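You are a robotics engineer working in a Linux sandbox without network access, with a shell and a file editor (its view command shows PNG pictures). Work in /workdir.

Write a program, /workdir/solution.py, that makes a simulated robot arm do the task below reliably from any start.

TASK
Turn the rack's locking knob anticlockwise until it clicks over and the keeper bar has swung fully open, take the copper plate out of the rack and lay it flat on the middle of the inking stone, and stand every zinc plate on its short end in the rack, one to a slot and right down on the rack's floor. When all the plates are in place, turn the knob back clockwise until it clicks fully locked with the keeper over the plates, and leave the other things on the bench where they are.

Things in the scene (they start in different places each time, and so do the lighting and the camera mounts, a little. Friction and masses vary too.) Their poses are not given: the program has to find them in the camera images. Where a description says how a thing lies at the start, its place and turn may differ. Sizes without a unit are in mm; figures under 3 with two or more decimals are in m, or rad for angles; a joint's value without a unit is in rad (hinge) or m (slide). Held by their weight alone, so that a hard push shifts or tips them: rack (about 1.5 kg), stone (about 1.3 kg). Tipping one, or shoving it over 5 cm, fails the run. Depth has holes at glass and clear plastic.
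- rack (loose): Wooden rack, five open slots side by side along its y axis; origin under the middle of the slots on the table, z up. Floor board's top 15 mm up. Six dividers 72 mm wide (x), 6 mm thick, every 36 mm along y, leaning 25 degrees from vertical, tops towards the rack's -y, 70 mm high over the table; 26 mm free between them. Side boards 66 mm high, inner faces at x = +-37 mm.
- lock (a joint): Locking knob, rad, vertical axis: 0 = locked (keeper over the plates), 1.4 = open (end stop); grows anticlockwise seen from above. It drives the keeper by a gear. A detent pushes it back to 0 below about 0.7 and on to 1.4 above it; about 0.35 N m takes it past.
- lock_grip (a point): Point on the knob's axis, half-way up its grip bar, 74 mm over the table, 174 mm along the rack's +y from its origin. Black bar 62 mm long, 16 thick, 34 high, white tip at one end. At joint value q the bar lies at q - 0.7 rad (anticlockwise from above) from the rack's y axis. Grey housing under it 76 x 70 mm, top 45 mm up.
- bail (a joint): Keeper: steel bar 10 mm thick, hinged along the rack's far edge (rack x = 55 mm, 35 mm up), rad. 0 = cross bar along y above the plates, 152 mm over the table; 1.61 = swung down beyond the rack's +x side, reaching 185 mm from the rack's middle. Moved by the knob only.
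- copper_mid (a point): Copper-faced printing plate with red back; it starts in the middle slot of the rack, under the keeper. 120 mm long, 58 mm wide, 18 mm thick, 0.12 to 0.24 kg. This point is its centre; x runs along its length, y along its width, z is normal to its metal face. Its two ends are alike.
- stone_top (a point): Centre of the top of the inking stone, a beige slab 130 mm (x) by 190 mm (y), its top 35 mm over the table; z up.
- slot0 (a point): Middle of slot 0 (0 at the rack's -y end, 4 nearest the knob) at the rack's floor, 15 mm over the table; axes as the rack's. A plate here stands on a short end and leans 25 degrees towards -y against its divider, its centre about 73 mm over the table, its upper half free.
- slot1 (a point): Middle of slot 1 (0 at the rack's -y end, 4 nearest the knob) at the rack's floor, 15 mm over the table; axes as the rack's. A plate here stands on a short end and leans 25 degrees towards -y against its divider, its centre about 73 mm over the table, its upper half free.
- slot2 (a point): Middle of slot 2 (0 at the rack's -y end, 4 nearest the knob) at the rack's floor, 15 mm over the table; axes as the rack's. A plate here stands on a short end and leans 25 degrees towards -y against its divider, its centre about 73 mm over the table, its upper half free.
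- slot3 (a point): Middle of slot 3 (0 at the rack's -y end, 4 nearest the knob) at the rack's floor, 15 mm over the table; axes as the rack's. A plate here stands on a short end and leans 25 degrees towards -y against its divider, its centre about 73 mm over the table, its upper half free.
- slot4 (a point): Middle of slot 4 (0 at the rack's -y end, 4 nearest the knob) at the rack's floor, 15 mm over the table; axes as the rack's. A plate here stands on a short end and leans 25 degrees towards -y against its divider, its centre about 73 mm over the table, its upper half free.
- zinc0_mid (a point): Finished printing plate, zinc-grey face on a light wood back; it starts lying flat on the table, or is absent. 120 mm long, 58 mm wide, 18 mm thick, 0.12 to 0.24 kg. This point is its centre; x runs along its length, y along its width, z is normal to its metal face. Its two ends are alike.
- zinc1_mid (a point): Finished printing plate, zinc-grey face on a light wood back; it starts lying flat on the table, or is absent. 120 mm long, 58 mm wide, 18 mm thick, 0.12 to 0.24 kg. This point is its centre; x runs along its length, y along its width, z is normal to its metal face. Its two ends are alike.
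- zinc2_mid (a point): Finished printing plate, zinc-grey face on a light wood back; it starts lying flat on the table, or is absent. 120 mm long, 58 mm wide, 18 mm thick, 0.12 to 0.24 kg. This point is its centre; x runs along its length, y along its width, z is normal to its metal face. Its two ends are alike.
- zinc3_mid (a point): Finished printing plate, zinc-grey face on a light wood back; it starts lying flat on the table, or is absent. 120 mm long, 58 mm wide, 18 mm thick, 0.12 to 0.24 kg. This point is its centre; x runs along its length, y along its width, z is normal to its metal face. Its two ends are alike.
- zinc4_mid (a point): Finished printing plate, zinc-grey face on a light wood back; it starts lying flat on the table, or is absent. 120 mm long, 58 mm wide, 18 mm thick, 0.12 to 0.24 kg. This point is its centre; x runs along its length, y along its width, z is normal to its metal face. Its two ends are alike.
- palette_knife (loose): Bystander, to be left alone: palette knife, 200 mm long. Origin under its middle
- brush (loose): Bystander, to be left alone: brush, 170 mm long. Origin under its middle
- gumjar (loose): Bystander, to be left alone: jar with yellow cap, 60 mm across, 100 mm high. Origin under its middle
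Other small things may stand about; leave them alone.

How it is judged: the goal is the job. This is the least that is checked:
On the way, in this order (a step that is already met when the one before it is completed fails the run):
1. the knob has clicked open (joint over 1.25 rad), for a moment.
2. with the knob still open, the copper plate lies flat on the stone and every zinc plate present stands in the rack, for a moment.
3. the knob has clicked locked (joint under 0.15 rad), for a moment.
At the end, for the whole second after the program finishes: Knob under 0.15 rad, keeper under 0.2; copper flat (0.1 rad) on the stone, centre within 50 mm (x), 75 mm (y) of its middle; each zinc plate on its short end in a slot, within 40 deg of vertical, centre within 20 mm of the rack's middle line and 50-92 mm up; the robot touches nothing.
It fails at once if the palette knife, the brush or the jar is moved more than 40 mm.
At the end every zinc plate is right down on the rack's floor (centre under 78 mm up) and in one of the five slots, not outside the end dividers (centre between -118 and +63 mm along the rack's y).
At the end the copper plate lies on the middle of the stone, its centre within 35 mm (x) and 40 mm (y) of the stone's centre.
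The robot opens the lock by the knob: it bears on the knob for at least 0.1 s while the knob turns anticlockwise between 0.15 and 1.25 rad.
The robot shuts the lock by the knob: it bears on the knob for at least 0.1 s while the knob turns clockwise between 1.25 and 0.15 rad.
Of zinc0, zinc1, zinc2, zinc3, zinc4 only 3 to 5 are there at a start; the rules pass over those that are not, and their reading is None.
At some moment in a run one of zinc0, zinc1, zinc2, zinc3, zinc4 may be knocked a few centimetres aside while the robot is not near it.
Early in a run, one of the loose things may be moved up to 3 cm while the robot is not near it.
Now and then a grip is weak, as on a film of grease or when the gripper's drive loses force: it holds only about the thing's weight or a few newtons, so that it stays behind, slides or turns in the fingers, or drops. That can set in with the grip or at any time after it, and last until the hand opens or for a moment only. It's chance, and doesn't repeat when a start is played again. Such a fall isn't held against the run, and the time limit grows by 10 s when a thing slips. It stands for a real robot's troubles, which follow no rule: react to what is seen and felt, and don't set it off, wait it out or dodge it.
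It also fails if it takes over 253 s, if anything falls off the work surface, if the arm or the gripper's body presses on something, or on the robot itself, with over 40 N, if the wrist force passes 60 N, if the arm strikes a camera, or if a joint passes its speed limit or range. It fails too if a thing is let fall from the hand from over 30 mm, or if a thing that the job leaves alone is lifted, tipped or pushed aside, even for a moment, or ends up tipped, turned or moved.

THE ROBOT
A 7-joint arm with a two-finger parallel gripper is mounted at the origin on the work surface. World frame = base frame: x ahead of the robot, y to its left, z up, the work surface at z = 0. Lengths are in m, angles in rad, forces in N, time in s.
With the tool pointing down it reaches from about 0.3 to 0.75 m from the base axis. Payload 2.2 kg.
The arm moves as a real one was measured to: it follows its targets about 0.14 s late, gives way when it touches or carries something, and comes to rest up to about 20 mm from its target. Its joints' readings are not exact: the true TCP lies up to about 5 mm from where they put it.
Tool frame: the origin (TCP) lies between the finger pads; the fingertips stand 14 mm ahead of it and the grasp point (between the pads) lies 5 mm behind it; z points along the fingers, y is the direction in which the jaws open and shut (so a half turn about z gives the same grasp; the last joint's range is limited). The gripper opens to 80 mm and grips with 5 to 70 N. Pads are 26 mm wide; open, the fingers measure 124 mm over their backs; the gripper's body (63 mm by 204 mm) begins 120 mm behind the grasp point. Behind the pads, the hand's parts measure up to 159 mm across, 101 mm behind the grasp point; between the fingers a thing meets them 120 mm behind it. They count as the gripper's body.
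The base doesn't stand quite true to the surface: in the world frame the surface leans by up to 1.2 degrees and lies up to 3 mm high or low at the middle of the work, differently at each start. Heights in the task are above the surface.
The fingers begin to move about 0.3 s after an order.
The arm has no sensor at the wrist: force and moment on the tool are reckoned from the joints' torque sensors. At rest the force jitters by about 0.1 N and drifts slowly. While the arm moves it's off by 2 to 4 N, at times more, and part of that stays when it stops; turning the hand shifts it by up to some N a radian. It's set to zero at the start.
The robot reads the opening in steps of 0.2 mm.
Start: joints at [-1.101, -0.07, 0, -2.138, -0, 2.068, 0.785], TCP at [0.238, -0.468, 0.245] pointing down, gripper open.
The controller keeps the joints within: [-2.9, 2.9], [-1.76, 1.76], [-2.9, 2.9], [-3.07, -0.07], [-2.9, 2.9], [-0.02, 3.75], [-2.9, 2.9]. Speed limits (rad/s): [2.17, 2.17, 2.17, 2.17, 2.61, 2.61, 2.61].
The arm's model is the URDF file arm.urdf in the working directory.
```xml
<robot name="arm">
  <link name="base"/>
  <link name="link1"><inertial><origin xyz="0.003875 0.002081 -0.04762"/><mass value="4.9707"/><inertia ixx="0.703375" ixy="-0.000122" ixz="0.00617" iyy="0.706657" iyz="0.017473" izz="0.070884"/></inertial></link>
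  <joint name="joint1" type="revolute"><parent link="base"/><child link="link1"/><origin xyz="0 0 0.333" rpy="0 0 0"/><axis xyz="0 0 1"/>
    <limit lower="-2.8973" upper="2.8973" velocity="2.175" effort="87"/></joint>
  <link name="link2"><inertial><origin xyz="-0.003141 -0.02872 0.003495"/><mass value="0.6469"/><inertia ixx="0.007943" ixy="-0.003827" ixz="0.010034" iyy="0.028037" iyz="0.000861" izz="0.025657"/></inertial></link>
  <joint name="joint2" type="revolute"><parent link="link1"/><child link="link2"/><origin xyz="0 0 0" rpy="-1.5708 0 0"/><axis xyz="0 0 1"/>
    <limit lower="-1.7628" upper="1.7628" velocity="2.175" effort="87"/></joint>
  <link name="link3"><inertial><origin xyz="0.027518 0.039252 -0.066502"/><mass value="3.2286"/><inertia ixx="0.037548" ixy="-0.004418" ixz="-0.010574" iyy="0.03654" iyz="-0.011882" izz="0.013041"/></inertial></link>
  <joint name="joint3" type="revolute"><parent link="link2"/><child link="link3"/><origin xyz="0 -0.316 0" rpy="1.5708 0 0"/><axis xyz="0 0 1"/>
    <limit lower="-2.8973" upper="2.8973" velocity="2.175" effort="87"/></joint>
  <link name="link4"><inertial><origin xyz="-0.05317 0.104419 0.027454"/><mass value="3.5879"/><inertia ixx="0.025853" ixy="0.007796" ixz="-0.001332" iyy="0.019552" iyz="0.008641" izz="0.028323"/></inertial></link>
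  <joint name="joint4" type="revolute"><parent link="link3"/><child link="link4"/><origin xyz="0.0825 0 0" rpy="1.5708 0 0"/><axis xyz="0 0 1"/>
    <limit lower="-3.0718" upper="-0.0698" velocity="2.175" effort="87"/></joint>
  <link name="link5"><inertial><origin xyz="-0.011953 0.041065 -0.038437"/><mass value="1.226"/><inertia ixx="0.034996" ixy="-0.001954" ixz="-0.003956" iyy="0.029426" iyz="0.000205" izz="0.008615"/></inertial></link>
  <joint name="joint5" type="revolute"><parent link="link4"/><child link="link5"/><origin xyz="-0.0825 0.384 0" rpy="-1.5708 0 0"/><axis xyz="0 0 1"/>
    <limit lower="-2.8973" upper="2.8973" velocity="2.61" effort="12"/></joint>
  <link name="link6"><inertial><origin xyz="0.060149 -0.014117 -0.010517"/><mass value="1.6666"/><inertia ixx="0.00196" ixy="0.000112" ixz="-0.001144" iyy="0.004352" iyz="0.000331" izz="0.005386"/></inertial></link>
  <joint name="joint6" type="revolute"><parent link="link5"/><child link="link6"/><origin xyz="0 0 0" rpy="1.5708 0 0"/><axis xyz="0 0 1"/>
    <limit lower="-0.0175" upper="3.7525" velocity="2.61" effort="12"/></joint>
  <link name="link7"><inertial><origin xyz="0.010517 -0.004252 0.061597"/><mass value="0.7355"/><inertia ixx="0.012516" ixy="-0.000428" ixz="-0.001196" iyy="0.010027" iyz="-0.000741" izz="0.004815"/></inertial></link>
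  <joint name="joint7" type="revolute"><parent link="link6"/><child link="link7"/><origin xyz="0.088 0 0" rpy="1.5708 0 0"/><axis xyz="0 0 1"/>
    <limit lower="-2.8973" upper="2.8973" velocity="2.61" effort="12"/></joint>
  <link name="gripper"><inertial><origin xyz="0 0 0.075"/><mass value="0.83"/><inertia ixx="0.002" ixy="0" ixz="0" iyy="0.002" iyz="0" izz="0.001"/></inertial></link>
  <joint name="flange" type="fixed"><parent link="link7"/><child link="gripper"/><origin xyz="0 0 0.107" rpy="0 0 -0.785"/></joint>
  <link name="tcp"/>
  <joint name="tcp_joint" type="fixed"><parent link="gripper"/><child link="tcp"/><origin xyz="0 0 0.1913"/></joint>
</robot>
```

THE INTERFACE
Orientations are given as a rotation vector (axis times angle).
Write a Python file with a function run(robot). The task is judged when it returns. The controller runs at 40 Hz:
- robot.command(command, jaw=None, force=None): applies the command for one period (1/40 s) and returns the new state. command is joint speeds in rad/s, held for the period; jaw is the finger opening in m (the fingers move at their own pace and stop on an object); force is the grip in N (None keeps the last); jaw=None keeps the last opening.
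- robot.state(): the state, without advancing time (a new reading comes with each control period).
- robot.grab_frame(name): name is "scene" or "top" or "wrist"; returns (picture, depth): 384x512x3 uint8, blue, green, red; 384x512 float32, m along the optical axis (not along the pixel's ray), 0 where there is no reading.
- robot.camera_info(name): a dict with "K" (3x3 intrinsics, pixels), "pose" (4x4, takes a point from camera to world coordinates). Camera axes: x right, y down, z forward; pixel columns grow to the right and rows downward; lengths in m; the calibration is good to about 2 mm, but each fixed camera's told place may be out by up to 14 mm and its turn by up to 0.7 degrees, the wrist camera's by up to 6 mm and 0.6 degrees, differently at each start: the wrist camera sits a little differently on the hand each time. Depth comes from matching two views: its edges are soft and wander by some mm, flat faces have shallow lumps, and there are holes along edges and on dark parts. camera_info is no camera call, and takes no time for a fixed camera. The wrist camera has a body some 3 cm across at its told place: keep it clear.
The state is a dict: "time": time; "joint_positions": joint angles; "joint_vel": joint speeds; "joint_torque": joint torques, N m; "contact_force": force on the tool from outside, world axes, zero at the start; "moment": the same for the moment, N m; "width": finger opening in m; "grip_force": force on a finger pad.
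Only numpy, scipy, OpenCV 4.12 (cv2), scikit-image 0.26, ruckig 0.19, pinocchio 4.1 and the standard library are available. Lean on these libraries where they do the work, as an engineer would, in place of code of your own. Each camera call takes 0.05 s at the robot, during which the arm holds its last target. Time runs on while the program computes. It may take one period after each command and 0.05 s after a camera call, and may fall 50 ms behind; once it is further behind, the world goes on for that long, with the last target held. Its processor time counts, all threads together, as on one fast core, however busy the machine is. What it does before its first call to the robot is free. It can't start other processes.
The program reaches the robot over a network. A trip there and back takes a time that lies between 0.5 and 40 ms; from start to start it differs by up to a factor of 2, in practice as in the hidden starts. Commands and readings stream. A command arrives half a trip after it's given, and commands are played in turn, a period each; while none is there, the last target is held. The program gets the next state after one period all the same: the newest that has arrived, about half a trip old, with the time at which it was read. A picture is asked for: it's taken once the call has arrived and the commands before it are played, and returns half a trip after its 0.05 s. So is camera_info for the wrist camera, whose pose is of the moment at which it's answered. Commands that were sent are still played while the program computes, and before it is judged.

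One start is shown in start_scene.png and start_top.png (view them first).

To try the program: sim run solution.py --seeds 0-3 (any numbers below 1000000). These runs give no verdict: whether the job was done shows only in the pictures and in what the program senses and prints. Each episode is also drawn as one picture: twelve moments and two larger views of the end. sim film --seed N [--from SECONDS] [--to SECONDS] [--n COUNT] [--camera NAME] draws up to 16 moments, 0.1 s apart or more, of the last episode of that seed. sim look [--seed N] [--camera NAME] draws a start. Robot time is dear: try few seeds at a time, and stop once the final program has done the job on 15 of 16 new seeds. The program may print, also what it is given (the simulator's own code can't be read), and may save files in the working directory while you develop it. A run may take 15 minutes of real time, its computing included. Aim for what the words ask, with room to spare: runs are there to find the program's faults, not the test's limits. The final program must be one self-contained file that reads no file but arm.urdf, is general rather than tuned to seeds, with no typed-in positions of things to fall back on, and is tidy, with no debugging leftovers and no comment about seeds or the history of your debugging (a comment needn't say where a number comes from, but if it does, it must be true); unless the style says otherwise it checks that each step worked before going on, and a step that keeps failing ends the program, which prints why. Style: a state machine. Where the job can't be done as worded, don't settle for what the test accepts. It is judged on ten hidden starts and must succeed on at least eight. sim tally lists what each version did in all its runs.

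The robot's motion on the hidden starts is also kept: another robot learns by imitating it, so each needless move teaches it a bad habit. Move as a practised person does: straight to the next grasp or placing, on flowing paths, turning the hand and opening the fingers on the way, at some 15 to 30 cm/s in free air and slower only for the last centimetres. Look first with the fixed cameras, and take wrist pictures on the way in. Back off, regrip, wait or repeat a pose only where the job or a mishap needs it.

View /workdir/start_scene.png

View /workdir/start_top.png

```bash
cd /workdir; ls -la; sim --help; sim run --help; sim look --help; sim film --help; nproc; python -V
```

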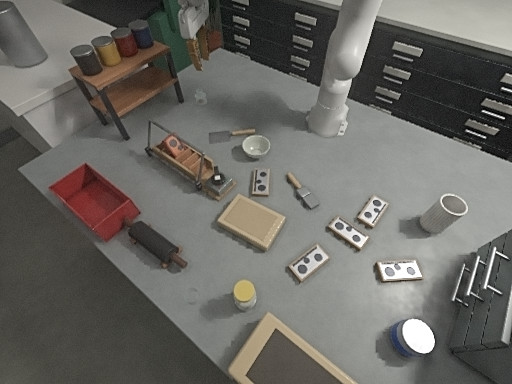

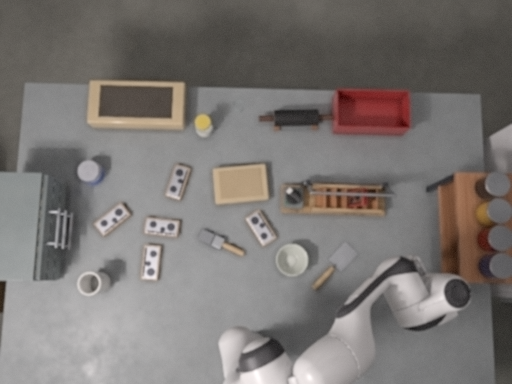

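```text
total 536
drwxr-xr-x  3 agent agent   4096 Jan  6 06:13 .
drwxr-xr-x 23 root  root    4096 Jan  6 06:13 ..
-rw-r--r--  1 agent agent   3568 Jan  1  1970 arm.urdf
drwxr-xr-x  2 agent agent   4096 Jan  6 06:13 pics
-rw-r--r--  1 agent agent 291515 Jan  1  1970 start_scene.png
-rw-r--r--  1 agent agent 234939 Jan  1  1970 start_top.png
usage: sim [-h] {run,look,film,tally} ...

positional arguments:
  {run,look,film,tally}

options:
  -h, --help            show this help message and exit
usage: sim run [-h] [--seeds SEEDS] [--film] program

positional arguments:
  program

options:
  -h, --help     show this help message and exit
  --seeds SEEDS
  --film
usage: sim look [-h] [--seed SEED] [--camera CAMERA]

options:
  -h, --help       show this help message and exit
  --seed SEED
  --camera CAMERA
usage: sim film [-h] [--seed SEED] [--from START] [--to STOP] [--n N]
                [--camera CAMERA]

options:
  -h, --help       show this help message and exit
  --seed SEED
  --from START
  --to STOP
  --n N
  --camera CAMERA
4
Python 3.13.15
```

```bash
cd /workdir; mkdir -p dev data; cat > dev/cap.py <<'E'
import numpy as np, pickle, time, os, glob
def run(robot):
    d={}
    d['state']=robot.state()
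    for n in ['top','scene','wrist']:
        d[n]=[robot.grab_frame(n) for _ in range(3)]
        d[n+'_info']=robot.camera_info(n)
    d['state2']=robot.state()
    print(d['state'],d['state2']['time'])
    for n in ['top','scene','wrist']: print(n,d[n+'_info'])
    pickle.dump(d,open('data/cap_%d.pkl'%(time.time()*1000),'wb'))
E
time sim run dev/cap.py --seeds 0-5; ls data pics
```

```text
seed 0: ran (1.79 s)
  peaks (forces smoothed over 0.04 s; joint_speed as a share of its limit): {'wrist_N': 0.05, 'joint_speed': 0.0}
  printed:
    {'time': 0.0, 'joint_positions': array([-1.10100154e+00, -6.86424670e-02,  2.15666858e-05, -2.13783595e+00,
           -7.52818873e-08,  2.06782006e+00,  7.85002830e-01]), 'joint_vel': array([-3.79243618e-03, -1.54231749e-03, -3.15095040e-03, -9.74236973e-05,
            1.76552655e-03,  6.05212030e-03,  4.08897382e-04]), 'joint_torque': array([ -0.1425896 , -27.77835711,  -0.19771634,  22.86108955,
             0.55675   ,   2.4588723 ,  -0.06450141]), 'contact_force': array([0., 0., 0.]), 'moment': array([-0.00165816, -0.00107256, -0.00249413]), 'grip_force': 0.0, 'width': 0.080472} 0.4917
    top {'K': array([[494.54770343,   0.        , 253.72919039],
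           [  0.        , 494.54770343, 201.115862  ],
           [  0.        ,   0.        ,   1.        ]]), 'pose': array([[-0.01300972, -0.98822164,  0.15247535,  0.26394773],
           [-0.99985337,  0.01455482,  0.00902162, -0.0166866 ],
           [-0.01113461, -0.15233562, -0.9882661 ,  1.75576729],
           [ 0.        ,  0.        ,  0.        ,  1.        ]])}
    scene {'K': array([[259.31875469,   0.        , 255.31585795],
           [  0.        , 259.31875469, 191.20242188],
           [  0.        ,   0.        ,   1.        ]]), 'pose': array([[-0.64389993,  0.63416188, -0.42805558,  0.87572261],
           [ 0.76478228,  0.54983483, -0.33584182,  0.30658124],
           [ 0.02238179, -0.54361784, -0.83903438,  0.80360962],
           [ 0.        ,  0.        ,  0.        ,  1.        ]])}
    wrist {'K': array([[269.22778584,   0.        , 255.69937006],
           [  0.        , 269.22778584, 192.5927434 ],
           [  0.        ,   0.        ,   1.        ]]), 'pose': array([[-8.91812030e-01, -4.39752859e-01, -1.06248418e-01,
             2.46535703e-01],
           [-4.52406122e-01,  8.66837505e-01,  2.09574427e-01,
            -5.40523172e-01],
           [-6.08402249e-05,  2.34968430e-01, -9.72003001e-01,
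             4.15253236e-01],
           [ 0.00000000e+00,  0.00000000e+00,  0.00000000e+00,
             1.00000000e+00]])}
seed 1: ran (1.81 s)
  peaks (forces smoothed over 0.04 s; joint_speed as a share of its limit): {'wrist_N': 0.04, 'joint_speed': 0.0}
  printed:
    {'time': 0.0, 'joint_positions': array([-1.10099970e+00, -6.86376246e-02,  2.92294319e-07, -2.13783645e+00,
            3.35424703e-07,  2.06782461e+00,  7.84999229e-01]), 'joint_vel': array([-0.00317779, -0.00030412,  0.00427338,  0.00343539,  0.00241254,
            0.0029248 ,  0.00178961]), 'joint_torque': array([  0.42469482, -27.86409945,   0.40412867,  22.84595006,
             0.57774666,   2.45418271,  -0.06632764]), 'contact_force': array([0., 0., 0.]), 'moment': array([ 0.00246123, -0.00563119,  0.00166604]), 'grip_force': 0.0, 'width': 0.080472} 0.5083
    top {'K': array([[494.54770343,   0.        , 253.72919039],
           [  0.        , 494.54770343, 201.115862  ],
           [  0.        ,   0.        ,   1.        ]]), 'pose': array([[-0.01983593, -0.98957007,  0.14268013,  0.26526099],
           [-0.99976092,  0.0209452 ,  0.00627672,  0.0183915 ],
           [-0.00919972, -0.14252152, -0.98974895,  1.77213014],
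           [ 0.        ,  0.        ,  0.        ,  1.        ]])}
    scene {'K': array([[259.31875469,   0.        , 255.31585795],
           [  0.        , 259.31875469, 191.20242188],
           [  0.        ,   0.        ,   1.        ]]), 'pose': array([[-0.60273853,  0.65465629, -0.45621422,  0.89407262],
           [ 0.79776789,  0.50623315, -0.32755824,  0.29724985],
           [ 0.0165127 , -0.56138502, -0.82738999,  0.74502764],
           [ 0.        ,  0.        ,  0.        ,  1.        ]])}
    wrist {'K': array([[269.22778584,   0.        , 255.69937006],
           [  0.        , 269.22778584, 192.5927434 ],
           [  0.        ,   0.        ,   1.        ]]), 'pose': array([[-8.91820496e-01, -4.39736766e-01, -1.06243963e-01,
             2.46527698e-01],
           [-4.52389433e-01,  8.66845266e-01,  2.09578354e-01,
            -5.40527666e-01],
           [-6.22311204e-05,  2.34969918e-01, -9.72002641e-01,
             4.15250343e-01],
           [ 0.00000000e+00,  0.00000000e+00,  0.00000000e+00,
             1.00000000e+00]])}
seed 2: ran (1.8 s)
  peaks (forces smoothed over 0.04 s; joint_speed as a share of its limit): {'wrist_N': 0.04, 'joint_speed': 0.0}
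  printed:
    {'time': 0.0, 'joint_positions': array([-1.10099733e+00, -6.86415388e-02,  3.75880802e-05, -2.13783624e+00,
           -1.56159771e-06,  2.06782613e+00,  7.85000240e-01]), 'joint_vel': array([ 0.0022782 ,  0.00156021,  0.00214809, -0.0026783 ,  0.00160901,
            0.00111386,  0.00048427]), 'joint_torque': array([ -0.27717454, -27.75710559,  -0.35015512,  22.86497112,
             0.55647334,   2.46106836,  -0.0746019 ]), 'contact_force': array([0., 0., 0.]), 'moment': array([ 0.00061985,  0.00323381, -0.00176126]), 'grip_force': 0.0, 'width': 0.080472} 0.5
    top {'K': array([[494.54770343,   0.        , 253.72919039],
           [  0.        , 494.54770343, 201.115862  ],
           [  0.        ,   0.        ,   1.        ]]), 'pose': array([[ 1.31461501e-02, -9.86345763e-01,  1.64162160e-01,
             2.48112317e-01],
           [-9.99908489e-01, -1.34919117e-02, -9.91354616e-04,
             4.85964558e-03],
           [ 3.19267980e-03, -1.64134105e-01, -9.86432868e-01,
             1.78072773e+00],
           [ 0.00000000e+00,  0.00000000e+00,  0.00000000e+00,
             1.00000000e+00]])}
    scene {'K': array([[259.31875469,   0.        , 255.31585795],
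           [  0.        , 259.31875469, 191.20242188],
           [  0.        ,   0.        ,   1.        ]]), 'pose': array([[-6.42736156e-01,  6.37775958e-01, -4.24419676e-01,
             8.89436824e-01],
           [ 7.66087588e-01,  5.35232898e-01, -3.55858894e-01,
             3.17314124e-01],
           [ 2.05126117e-04, -5.53866024e-01, -8.32605780e-01,
             7.80610845e-01],
           [ 0.00000000e+00,  0.00000000e+00,  0.00000000e+00,
             1.00000000e+00]])}
    wrist {'K': array([[269.22778584,   0.        , 255.69937006],
           [  0.        , 269.22778584, 192.5927434 ],
           [  0.        ,   0.        ,   1.        ]]), 'pose': array([[-8.91804273e-01, -4.39767594e-01, -1.06252541e-01,
             2.46547289e-01],
           [-4.52421414e-01,  8.66830231e-01,  2.09571504e-01,
            -5.40518979e-01],
           [-5.98416145e-05,  2.34967687e-01, -9.72003180e-01,
             4.15251113e-01],
           [ 0.00000000e+00,  0.00000000e+00,  0.00000000e+00,
             1.00000000e+00]])}
seed 3: ran (1.81 s)
  peaks (forces smoothed over 0.04 s; joint_speed as a share of its limit): {'wrist_N': 0.07, 'joint_speed': 0.0}
  printed:
    {'time': 0.0, 'joint_positions': array([-1.10099646e+00, -6.86310405e-02,  7.45587251e-05, -2.13783203e+00,
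            2.55207837e-06,  2.06782597e+00,  7.85001101e-01]), 'joint_vel': array([ 0.00031307,  0.00210198, -0.00082587, -0.00159006,  0.00032174,
           -0.00214853, -0.00032822]), 'joint_torque': array([ -0.56457386, -28.13918888,  -0.66298626,  22.753189  ,
             0.54428064,   2.43406649,  -0.0600927 ]), 'contact_force': array([0., 0., 0.]), 'moment': array([-0.00163806, -0.0022772 , -0.00348223]), 'grip_force': 0.0, 'width': 0.080472} 0.5083
    top {'K': array([[494.54770343,   0.        , 253.72919039],
           [  0.        , 494.54770343, 201.115862  ],
           [  0.        ,   0.        ,   1.        ]]), 'pose': array([[ 0.02354449, -0.9875648 ,  0.15543942,  0.23118336],
           [-0.99971694, -0.02272589,  0.00704155,  0.00304358],
           [-0.00342148, -0.15556121, -0.98782033,  1.77375191],
           [ 0.        ,  0.        ,  0.        ,  1.        ]])}
    scene {'K': array([[259.31875469,   0.        , 255.31585795],
           [  0.        , 259.31875469, 191.20242188],
           [  0.        ,   0.        ,   1.        ]]), 'pose': array([[-0.6325836 ,  0.65638671, -0.41108937,  0.87850998],
           [ 0.77432624,  0.5250199 , -0.35323218,  0.30998353],
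           [-0.0160268 , -0.54176617, -0.84037644,  0.78419673],
           [ 0.        ,  0.        ,  0.        ,  1.        ]])}
    wrist {'K': array([[269.22778584,   0.        , 255.69937006],
           [  0.        , 269.22778584, 192.5927434 ],
           [  0.        ,   0.        ,   1.        ]]), 'pose': array([[-8.91785624e-01, -4.39802322e-01, -1.06265321e-01,
             2.46569343e-01],
           [-4.52458173e-01,  8.66811542e-01,  2.09569447e-01,
            -5.40511250e-01],
           [-5.71222940e-05,  2.34971633e-01, -9.72002227e-01,
             4.15248841e-01],
           [ 0.00000000e+00,  0.00000000e+00,  0.00000000e+00,
             1.00000000e+00]])}
seed 4: ran (1.82 s)
  peaks (forces smoothed over 0.04 s; joint_speed as a share of its limit): {'wrist_N': 0.03, 'joint_speed': 0.0}
  printed:
    {'time': 0.0, 'joint_positions': array([-1.10099932e+00, -6.86338937e-02,  9.44951321e-07, -2.13783208e+00,
            7.71165159e-07,  2.06782454e+00,  7.84997036e-01]), 'joint_vel': array([-1.10979214e-03, -2.01377051e-03, -1.61406070e-03,  7.06213026e-04,
            1.51982417e-03, -7.43073687e-04,  3.82794264e-05]), 'joint_torque': array([  0.34084966, -27.99868454,   0.29954212,  22.80750085,
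             0.56346629,   2.45454606,  -0.07886672]), 'contact_force': array([0., 0., 0.]), 'moment': array([ 0.00646795, -0.00464555,  0.00694584]), 'grip_force': 0.0, 'width': 0.080472} 0.525
    top {'K': array([[494.54770343,   0.        , 253.72919039],
           [  0.        , 494.54770343, 201.115862  ],
           [  0.        ,   0.        ,   1.        ]]), 'pose': array([[ 0.0065133 , -0.98894528,  0.1481378 ,  0.2594408 ],
           [-0.99995963, -0.0055242 ,  0.00708739,  0.00843389],
           [-0.0061907 , -0.14817798, -0.98894133,  1.77391699],
           [ 0.        ,  0.        ,  0.        ,  1.        ]])}
    scene {'K': array([[259.31875469,   0.        , 255.31585795],
           [  0.        , 259.31875469, 191.20242188],
           [  0.        ,   0.        ,   1.        ]]), 'pose': array([[-0.60919804,  0.64018164, -0.46802266,  0.89992748],
           [ 0.79301418,  0.49364671, -0.35698941,  0.33989935],
           [ 0.00249978, -0.58862585, -0.80840173,  0.78123626],
           [ 0.        ,  0.        ,  0.        ,  1.        ]])}
    wrist {'K': array([[269.22778584,   0.        , 255.69937006],
           [  0.        , 269.22778584, 192.5927434 ],
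           [  0.        ,   0.        ,   1.        ]]), 'pose': array([[-8.91820512e-01, -4.39736558e-01, -1.06244694e-01,
             2.46528712e-01],
           [-4.52389402e-01,  8.66844963e-01,  2.09579673e-01,
            -5.40527396e-01],
           [-6.21663912e-05,  2.34971425e-01, -9.72002277e-01,
             4.15248815e-01],
           [ 0.00000000e+00,  0.00000000e+00,  0.00000000e+00,
             1.00000000e+00]])}
seed 5: ran (1.82 s)
  peaks (forces smoothed over 0.04 s; joint_speed as a share of its limit): {'wrist_N': 0.07, 'joint_speed': 0.0}
  printed:
    {'time': 0.0, 'joint_positions': array([-1.10099881e+00, -6.86473563e-02,  2.97715996e-05, -2.13784168e+00,
            1.00576061e-06,  2.06782277e+00,  7.84996629e-01]), 'joint_vel': array([-1.83874537e-03, -3.34781512e-03,  9.26755482e-04, -7.23217834e-05,
            1.60806467e-03, -4.32341450e-03, -2.25160318e-03]), 'joint_torque': array([ -0.21771567, -27.6405632 ,  -0.28374513,  22.88272125,
             0.55269921,   2.46892258,  -0.06028823]), 'contact_force': array([0., 0., 0.]), 'moment': array([-0.00054662,  0.00146312,  0.00234539]), 'grip_force': 0.0, 'width': 0.080472} 0.525
    top {'K': array([[494.54770343,   0.        , 253.72919039],
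           [  0.        , 494.54770343, 201.115862  ],
           [  0.        ,   0.        ,   1.        ]]), 'pose': array([[-0.02147015, -0.98823044,  0.15145838,  0.25069356],
           [-0.99974743,  0.02222817,  0.00331329, -0.00452258],
           [-0.00664094, -0.15134899, -0.98845808,  1.75705222],
           [ 0.        ,  0.        ,  0.        ,  1.        ]])}
    scene {'K': array([[259.31875469,   0.        , 255.31585795],
           [  0.        , 259.31875469, 191.20242188],
           [  0.        ,   0.        ,   1.        ]]), 'pose': array([[-0.6677684 ,  0.61409663, -0.42067885,  0.88587343],
           [ 0.74391875,  0.57022451, -0.3484665 ,  0.29491836],
           [ 0.02588929, -0.5456458 , -0.83761591,  0.7842515 ],
           [ 0.        ,  0.        ,  0.        ,  1.        ]])}
    wrist {'K': array([[269.22778584,   0.        , 255.69937006],
           [  0.        , 269.22778584, 192.5927434 ],
           [  0.        ,   0.        ,   1.        ]]), 'pose': array([[-8.91807263e-01, -4.39762254e-01, -1.06249545e-01,
             2.46542130e-01],
           [-4.52415520e-01,  8.66833686e-01,  2.09569937e-01,
            -5.40520608e-01],
           [-6.02630350e-05,  2.34964935e-01, -9.72003845e-01,
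             4.15253387e-01],
           [ 0.00000000e+00,  0.00000000e+00,  0.00000000e+00,
             1.00000000e+00]])}
6 run
data:
cap_1799216054931.pkl
cap_1799216054963.pkl
cap_1799216054964.pkl
cap_1799216055019.pkl
cap_1799216065312.pkl
cap_1799216065874.pkl

pics:

real	0m24.615s
user	0m0.043s
sys	0m0.012s
```

```bash
cd /workdir; cat > dev/v1.py <<'E'
import numpy as np, pickle, glob, cv2
fs=sorted(glob.glob('data/cap_*.pkl'))
ds=[pickle.load(open(f,'rb')) for f in fs]
def cloud(dep,info):
    K=info['K'];T=info['pose'];v,u=np.mgrid[:384,:512]
    P=np.stack([(u-K[0,2])/K[0,0]*dep,(v-K[1,2])/K[1,1]*dep,dep],-1)
    return P@T[:3,:3].T+T[:3,3]
for n in ['top','scene']:
    ims=[d[n][0][0] for d in ds]
    cv2.imwrite(f'pics/all_{n}.png',np.vstack([np.hstack(ims[:3]),np.hstack(ims[3:])]))
d=ds[0];rows=[]
for n in ['top','scene','wrist']:
    im,dep=d[n][0];z=cloud(dep,d[n+'_info'])[...,2]
    c=cv2.applyColorMap(np.clip((z+.02)/.12*255,0,255).astype(np.uint8),cv2.COLORMAP_TURBO);c[dep==0]=0
    rows.append(cv2.resize(np.hstack([im,c]),None,fx=1.6,fy=1.6))
cv2.imwrite('pics/d.png',np.vstack(rows))
E
python dev/v1.py
```

View /workdir/pics/all_top.png

View /workdir/pics/all_scene.png

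View /workdir/pics/d.png

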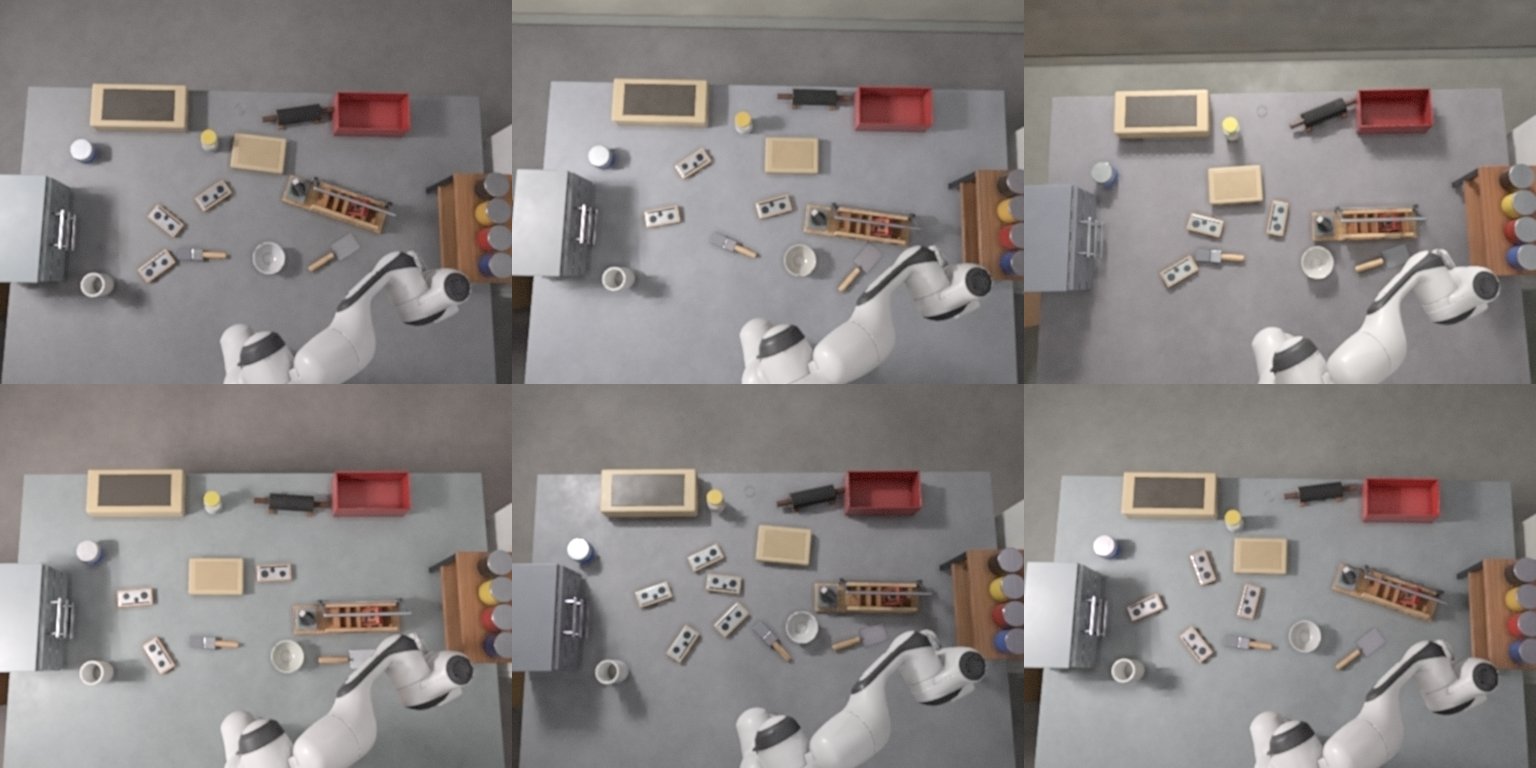

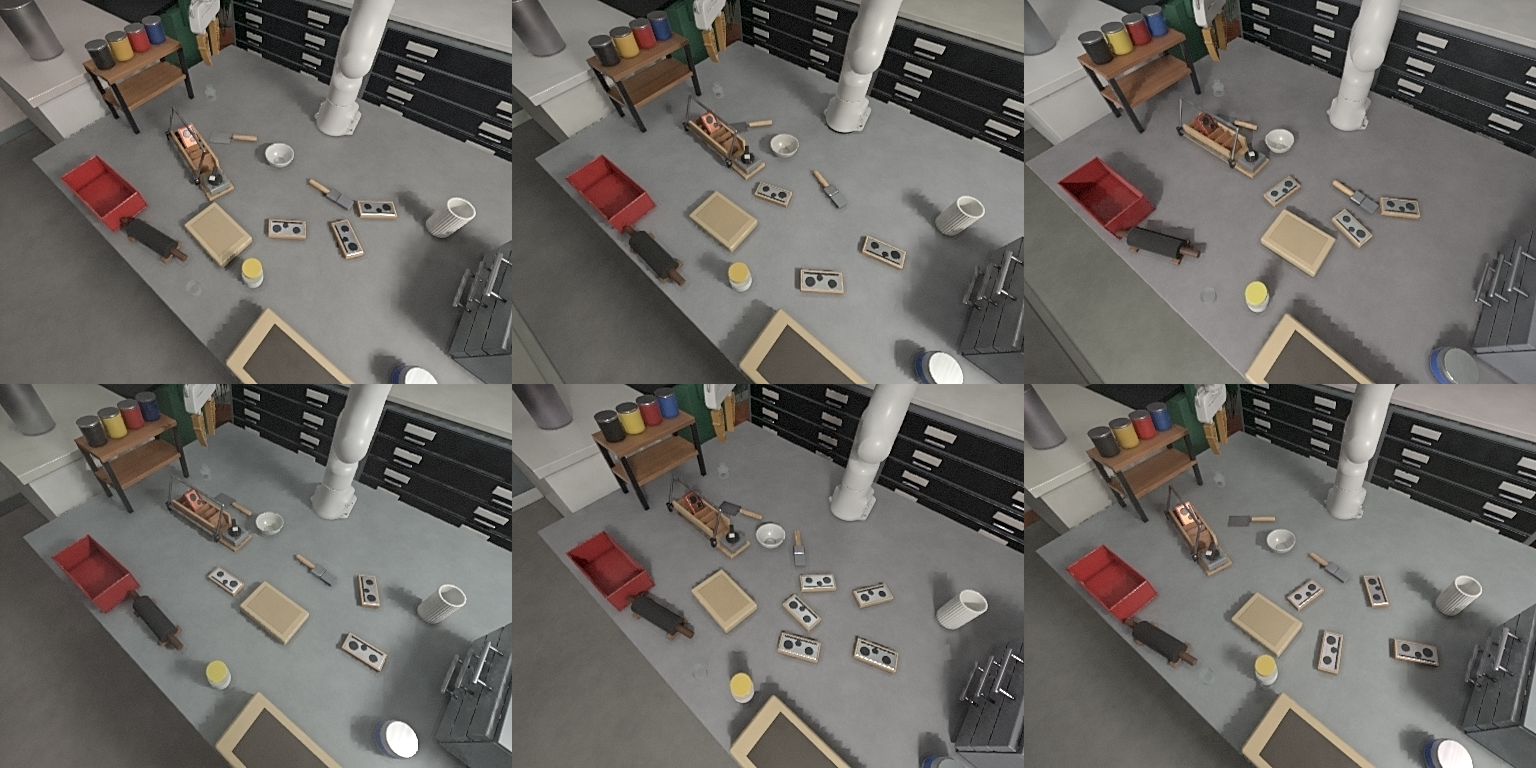

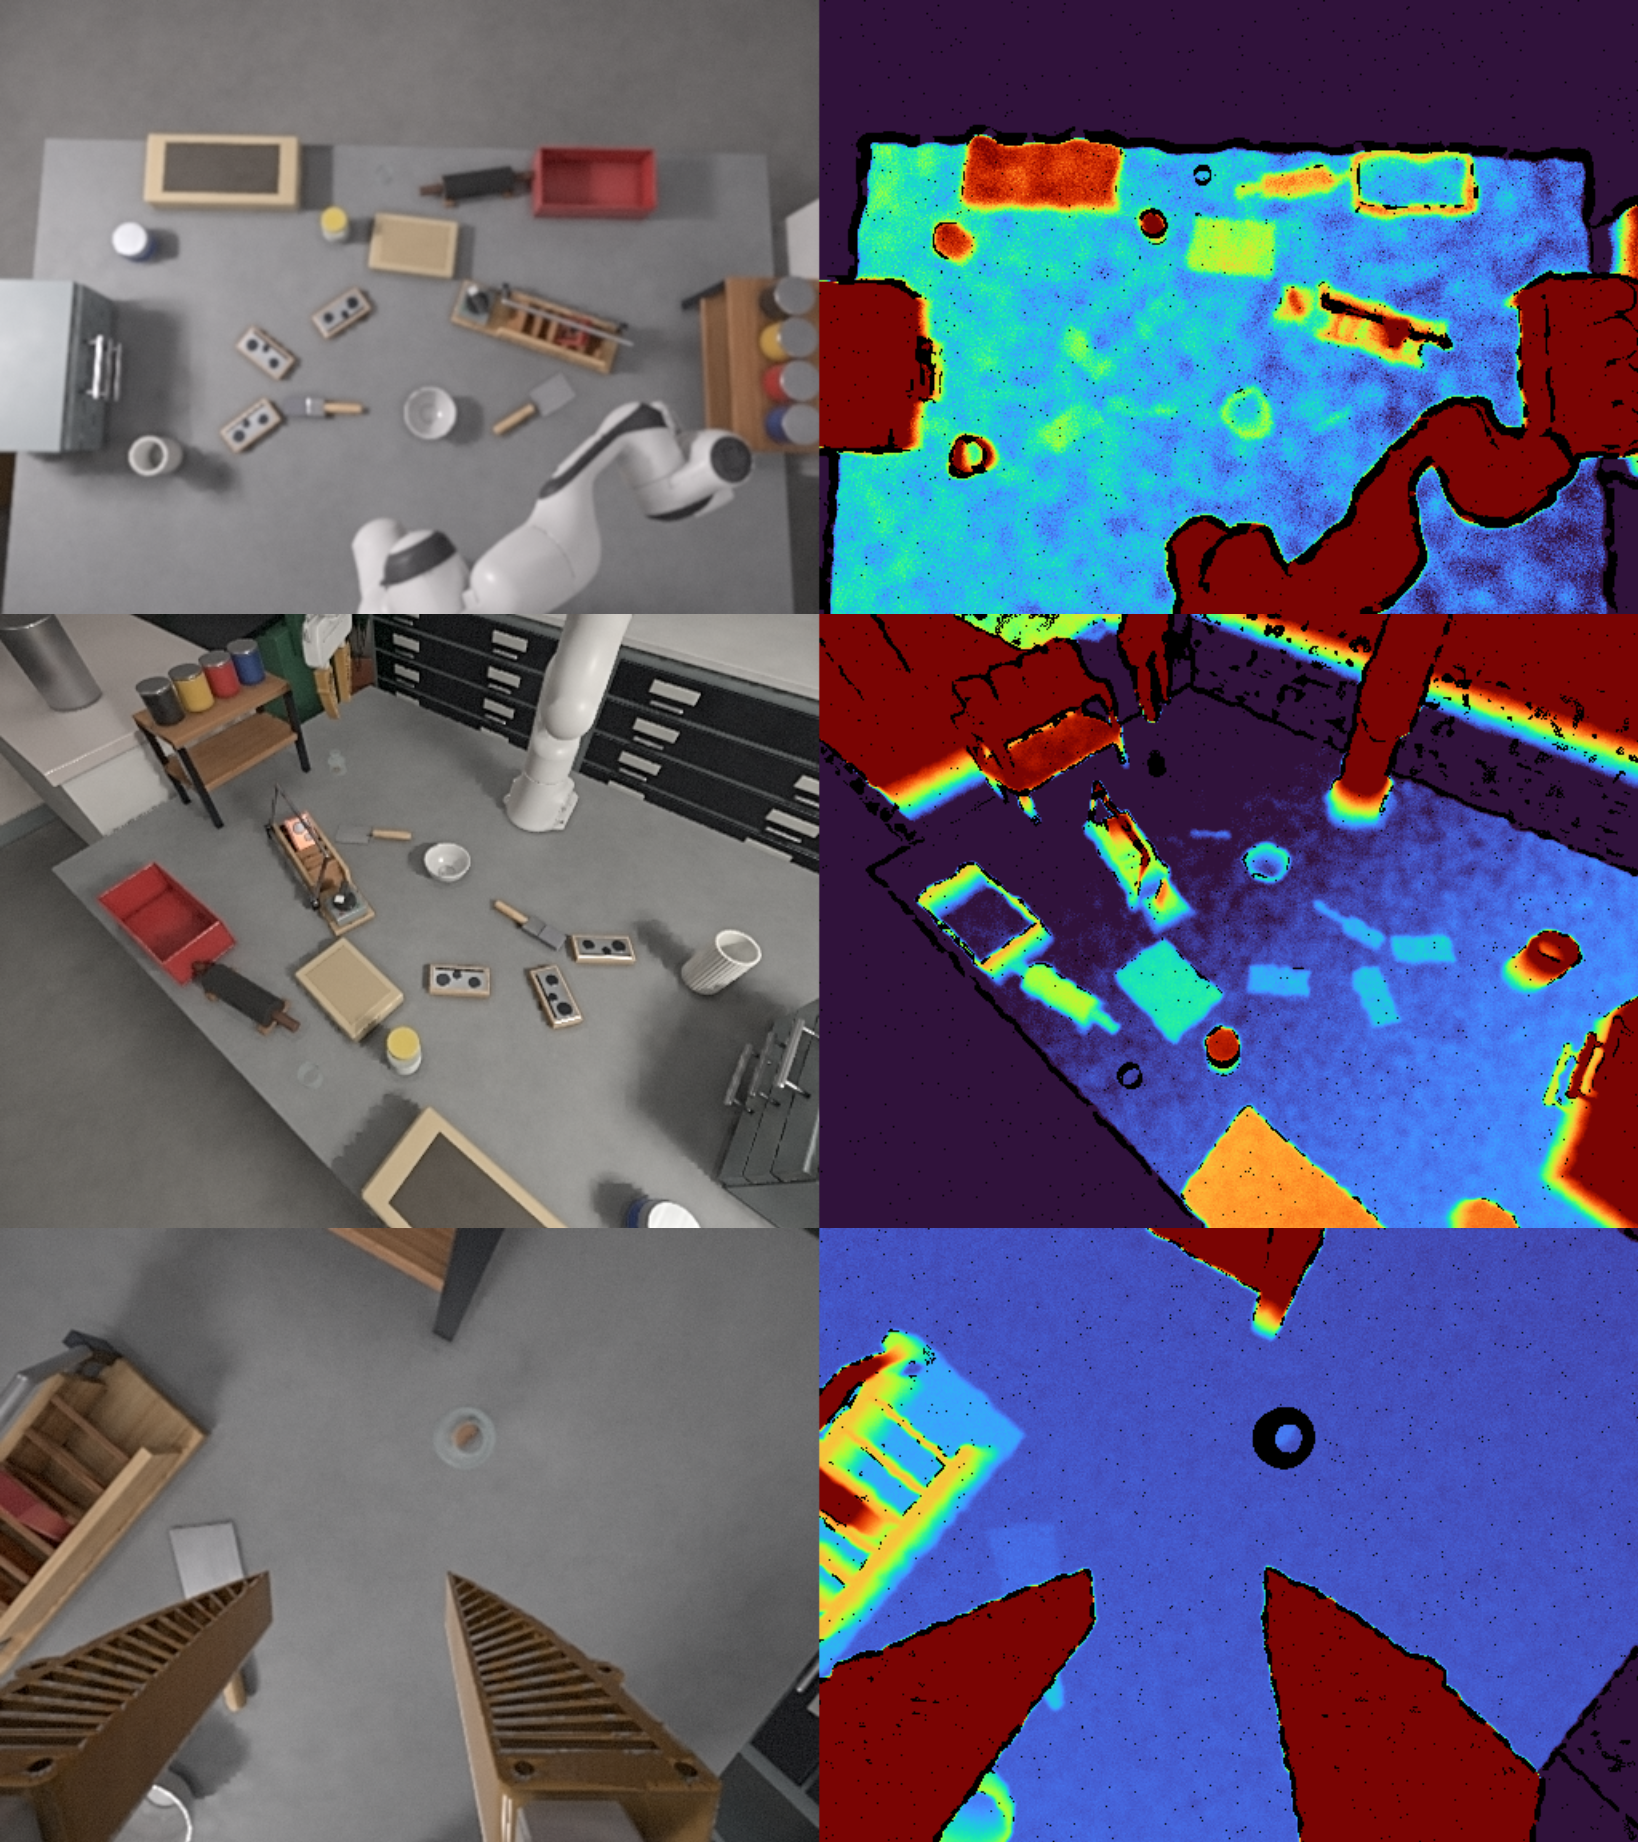

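```bash
cd /workdir; cat > dev/v2.py <<'E'
import numpy as np, pickle, glob, cv2
fs=sorted(glob.glob('data/cap_*.pkl'))
for f in fs:
    d=pickle.load(open(f,'rb')); print(f,d['top_info']['pose'][:3,3])
E
python dev/v2.py
cat > dev/id.py <<'E'
import numpy as np, pickle, time, pinocchio as pin
from scipy.spatial.transform import Rotation as Rot
m=pin.buildModelFromUrdf('arm.urdf');dd=m.createData();F=m.getFrameId('tcp')
def fk(q):
    pin.framesForwardKinematics(m,dd,q);return dd.oMf[F].homogeneous.copy()
def ik(T,q):
    q=q.copy()
    for i in range(30):
        C=fk(q);e=np.r_[T[:3,3]-C[:3,3],pin.log3(T[:3,:3]@C[:3,:3].T)]
        if np.abs(e).max()<1e-6:break
        J=pin.computeFrameJacobian(m,dd,q,F,pin.LOCAL_WORLD_ALIGNED)
        q+=J.T@np.linalg.solve(J@J.T+1e-5*np.eye(6),e)
    return q
def pose(p,yaw,tilt=0):
    T=np.eye(4);T[:3,3]=p;T[:3,:3]=(Rot.from_euler('z',yaw,degrees=True)*Rot.from_euler('y',-tilt,degrees=True)*Rot.from_euler('x',np.pi)).as_matrix();return T
def run(robot):
    s=robot.state();qt=s['joint_positions'].copy();log=[];pics=[]
    def step(q,jaw=None):
        nonlocal qt
        s=robot.command((q-qt)*40,jaw=jaw);qt=q.copy();log.append((qt.copy(),s))
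    def snap(tag):
        t0=robot.state()['time'];f=robot.grab_frame('wrist');s1=robot.state();i=robot.camera_info('wrist');s2=robot.state()
        pics.append((tag,f,i,t0,s1,s2,len(log)))
    def move(T,dur,jaw=None,snaps=()):
        A=fk(qt);w=pin.log3(T[:3,:3]@A[:3,:3].T);n=int(dur*40)
        for k in range(1,n+1):
            u=k/n;u=u**3*(10-15*u+6*u*u);C=np.eye(4);C[:3,3]=A[:3,3]+u*(T[:3,3]-A[:3,3]);C[:3,:3]=pin.exp3(u*w)@A[:3,:3]
            step(ik(C,qt),jaw)
            if k in snaps:snap('mv')
        for k in range(30):step(qt)
        snap('rest')
    snap('start')
    move(pose([.48,-.27,.25],30),2.2)
    move(pose([.48,-.27,.22],90,-20),1.5)
    move(pose([.50,-.15,.22],90,0),1.2,jaw=.045)
    move(pose([.50,-.12,.18],110,0),1.0,jaw=.058)
    move(pose([.45,.15,.20],90,0),2.0,jaw=.08,snaps=(25,40,55))
    move(pose([.42,.2,.10],70,35),1.8)
    move(pose([.42,.2,.08],70,35),1.0)
    move(pose([.42,.21,.08],70,35),1.0)
    move(pose([.40,.21,.12],70,35),1.0,jaw=0.)
    move(pose([.48,-.22,.25],180,0),3.0,jaw=.08)
    pickle.dump((log,pics),open('data/id.pkl','wb'))
E
sim run dev/id.py --seeds 0
```

```text
data/cap_1799216054931.pkl [0.24811232 0.00485965 1.78072773]
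data/cap_1799216054963.pkl [0.23118336 0.00304358 1.77375191]
data/cap_1799216054964.pkl [0.26526099 0.0183915  1.77213014]
data/cap_1799216055019.pkl [ 0.26394773 -0.0166866   1.75576729]
data/cap_1799216065312.pkl [ 0.25069356 -0.00452258  1.75705222]
data/cap_1799216065874.pkl [0.2594408  0.00843389 1.77391699]
seed 0: ran (25.38 s)
  peaks (forces smoothed over 0.04 s; joint_speed as a share of its limit): {'wrist_N': 1.22, 'joint_speed': 0.5}
seed 0 drawn, picture: /workdir/pics/film_7_0.png
1 run
```

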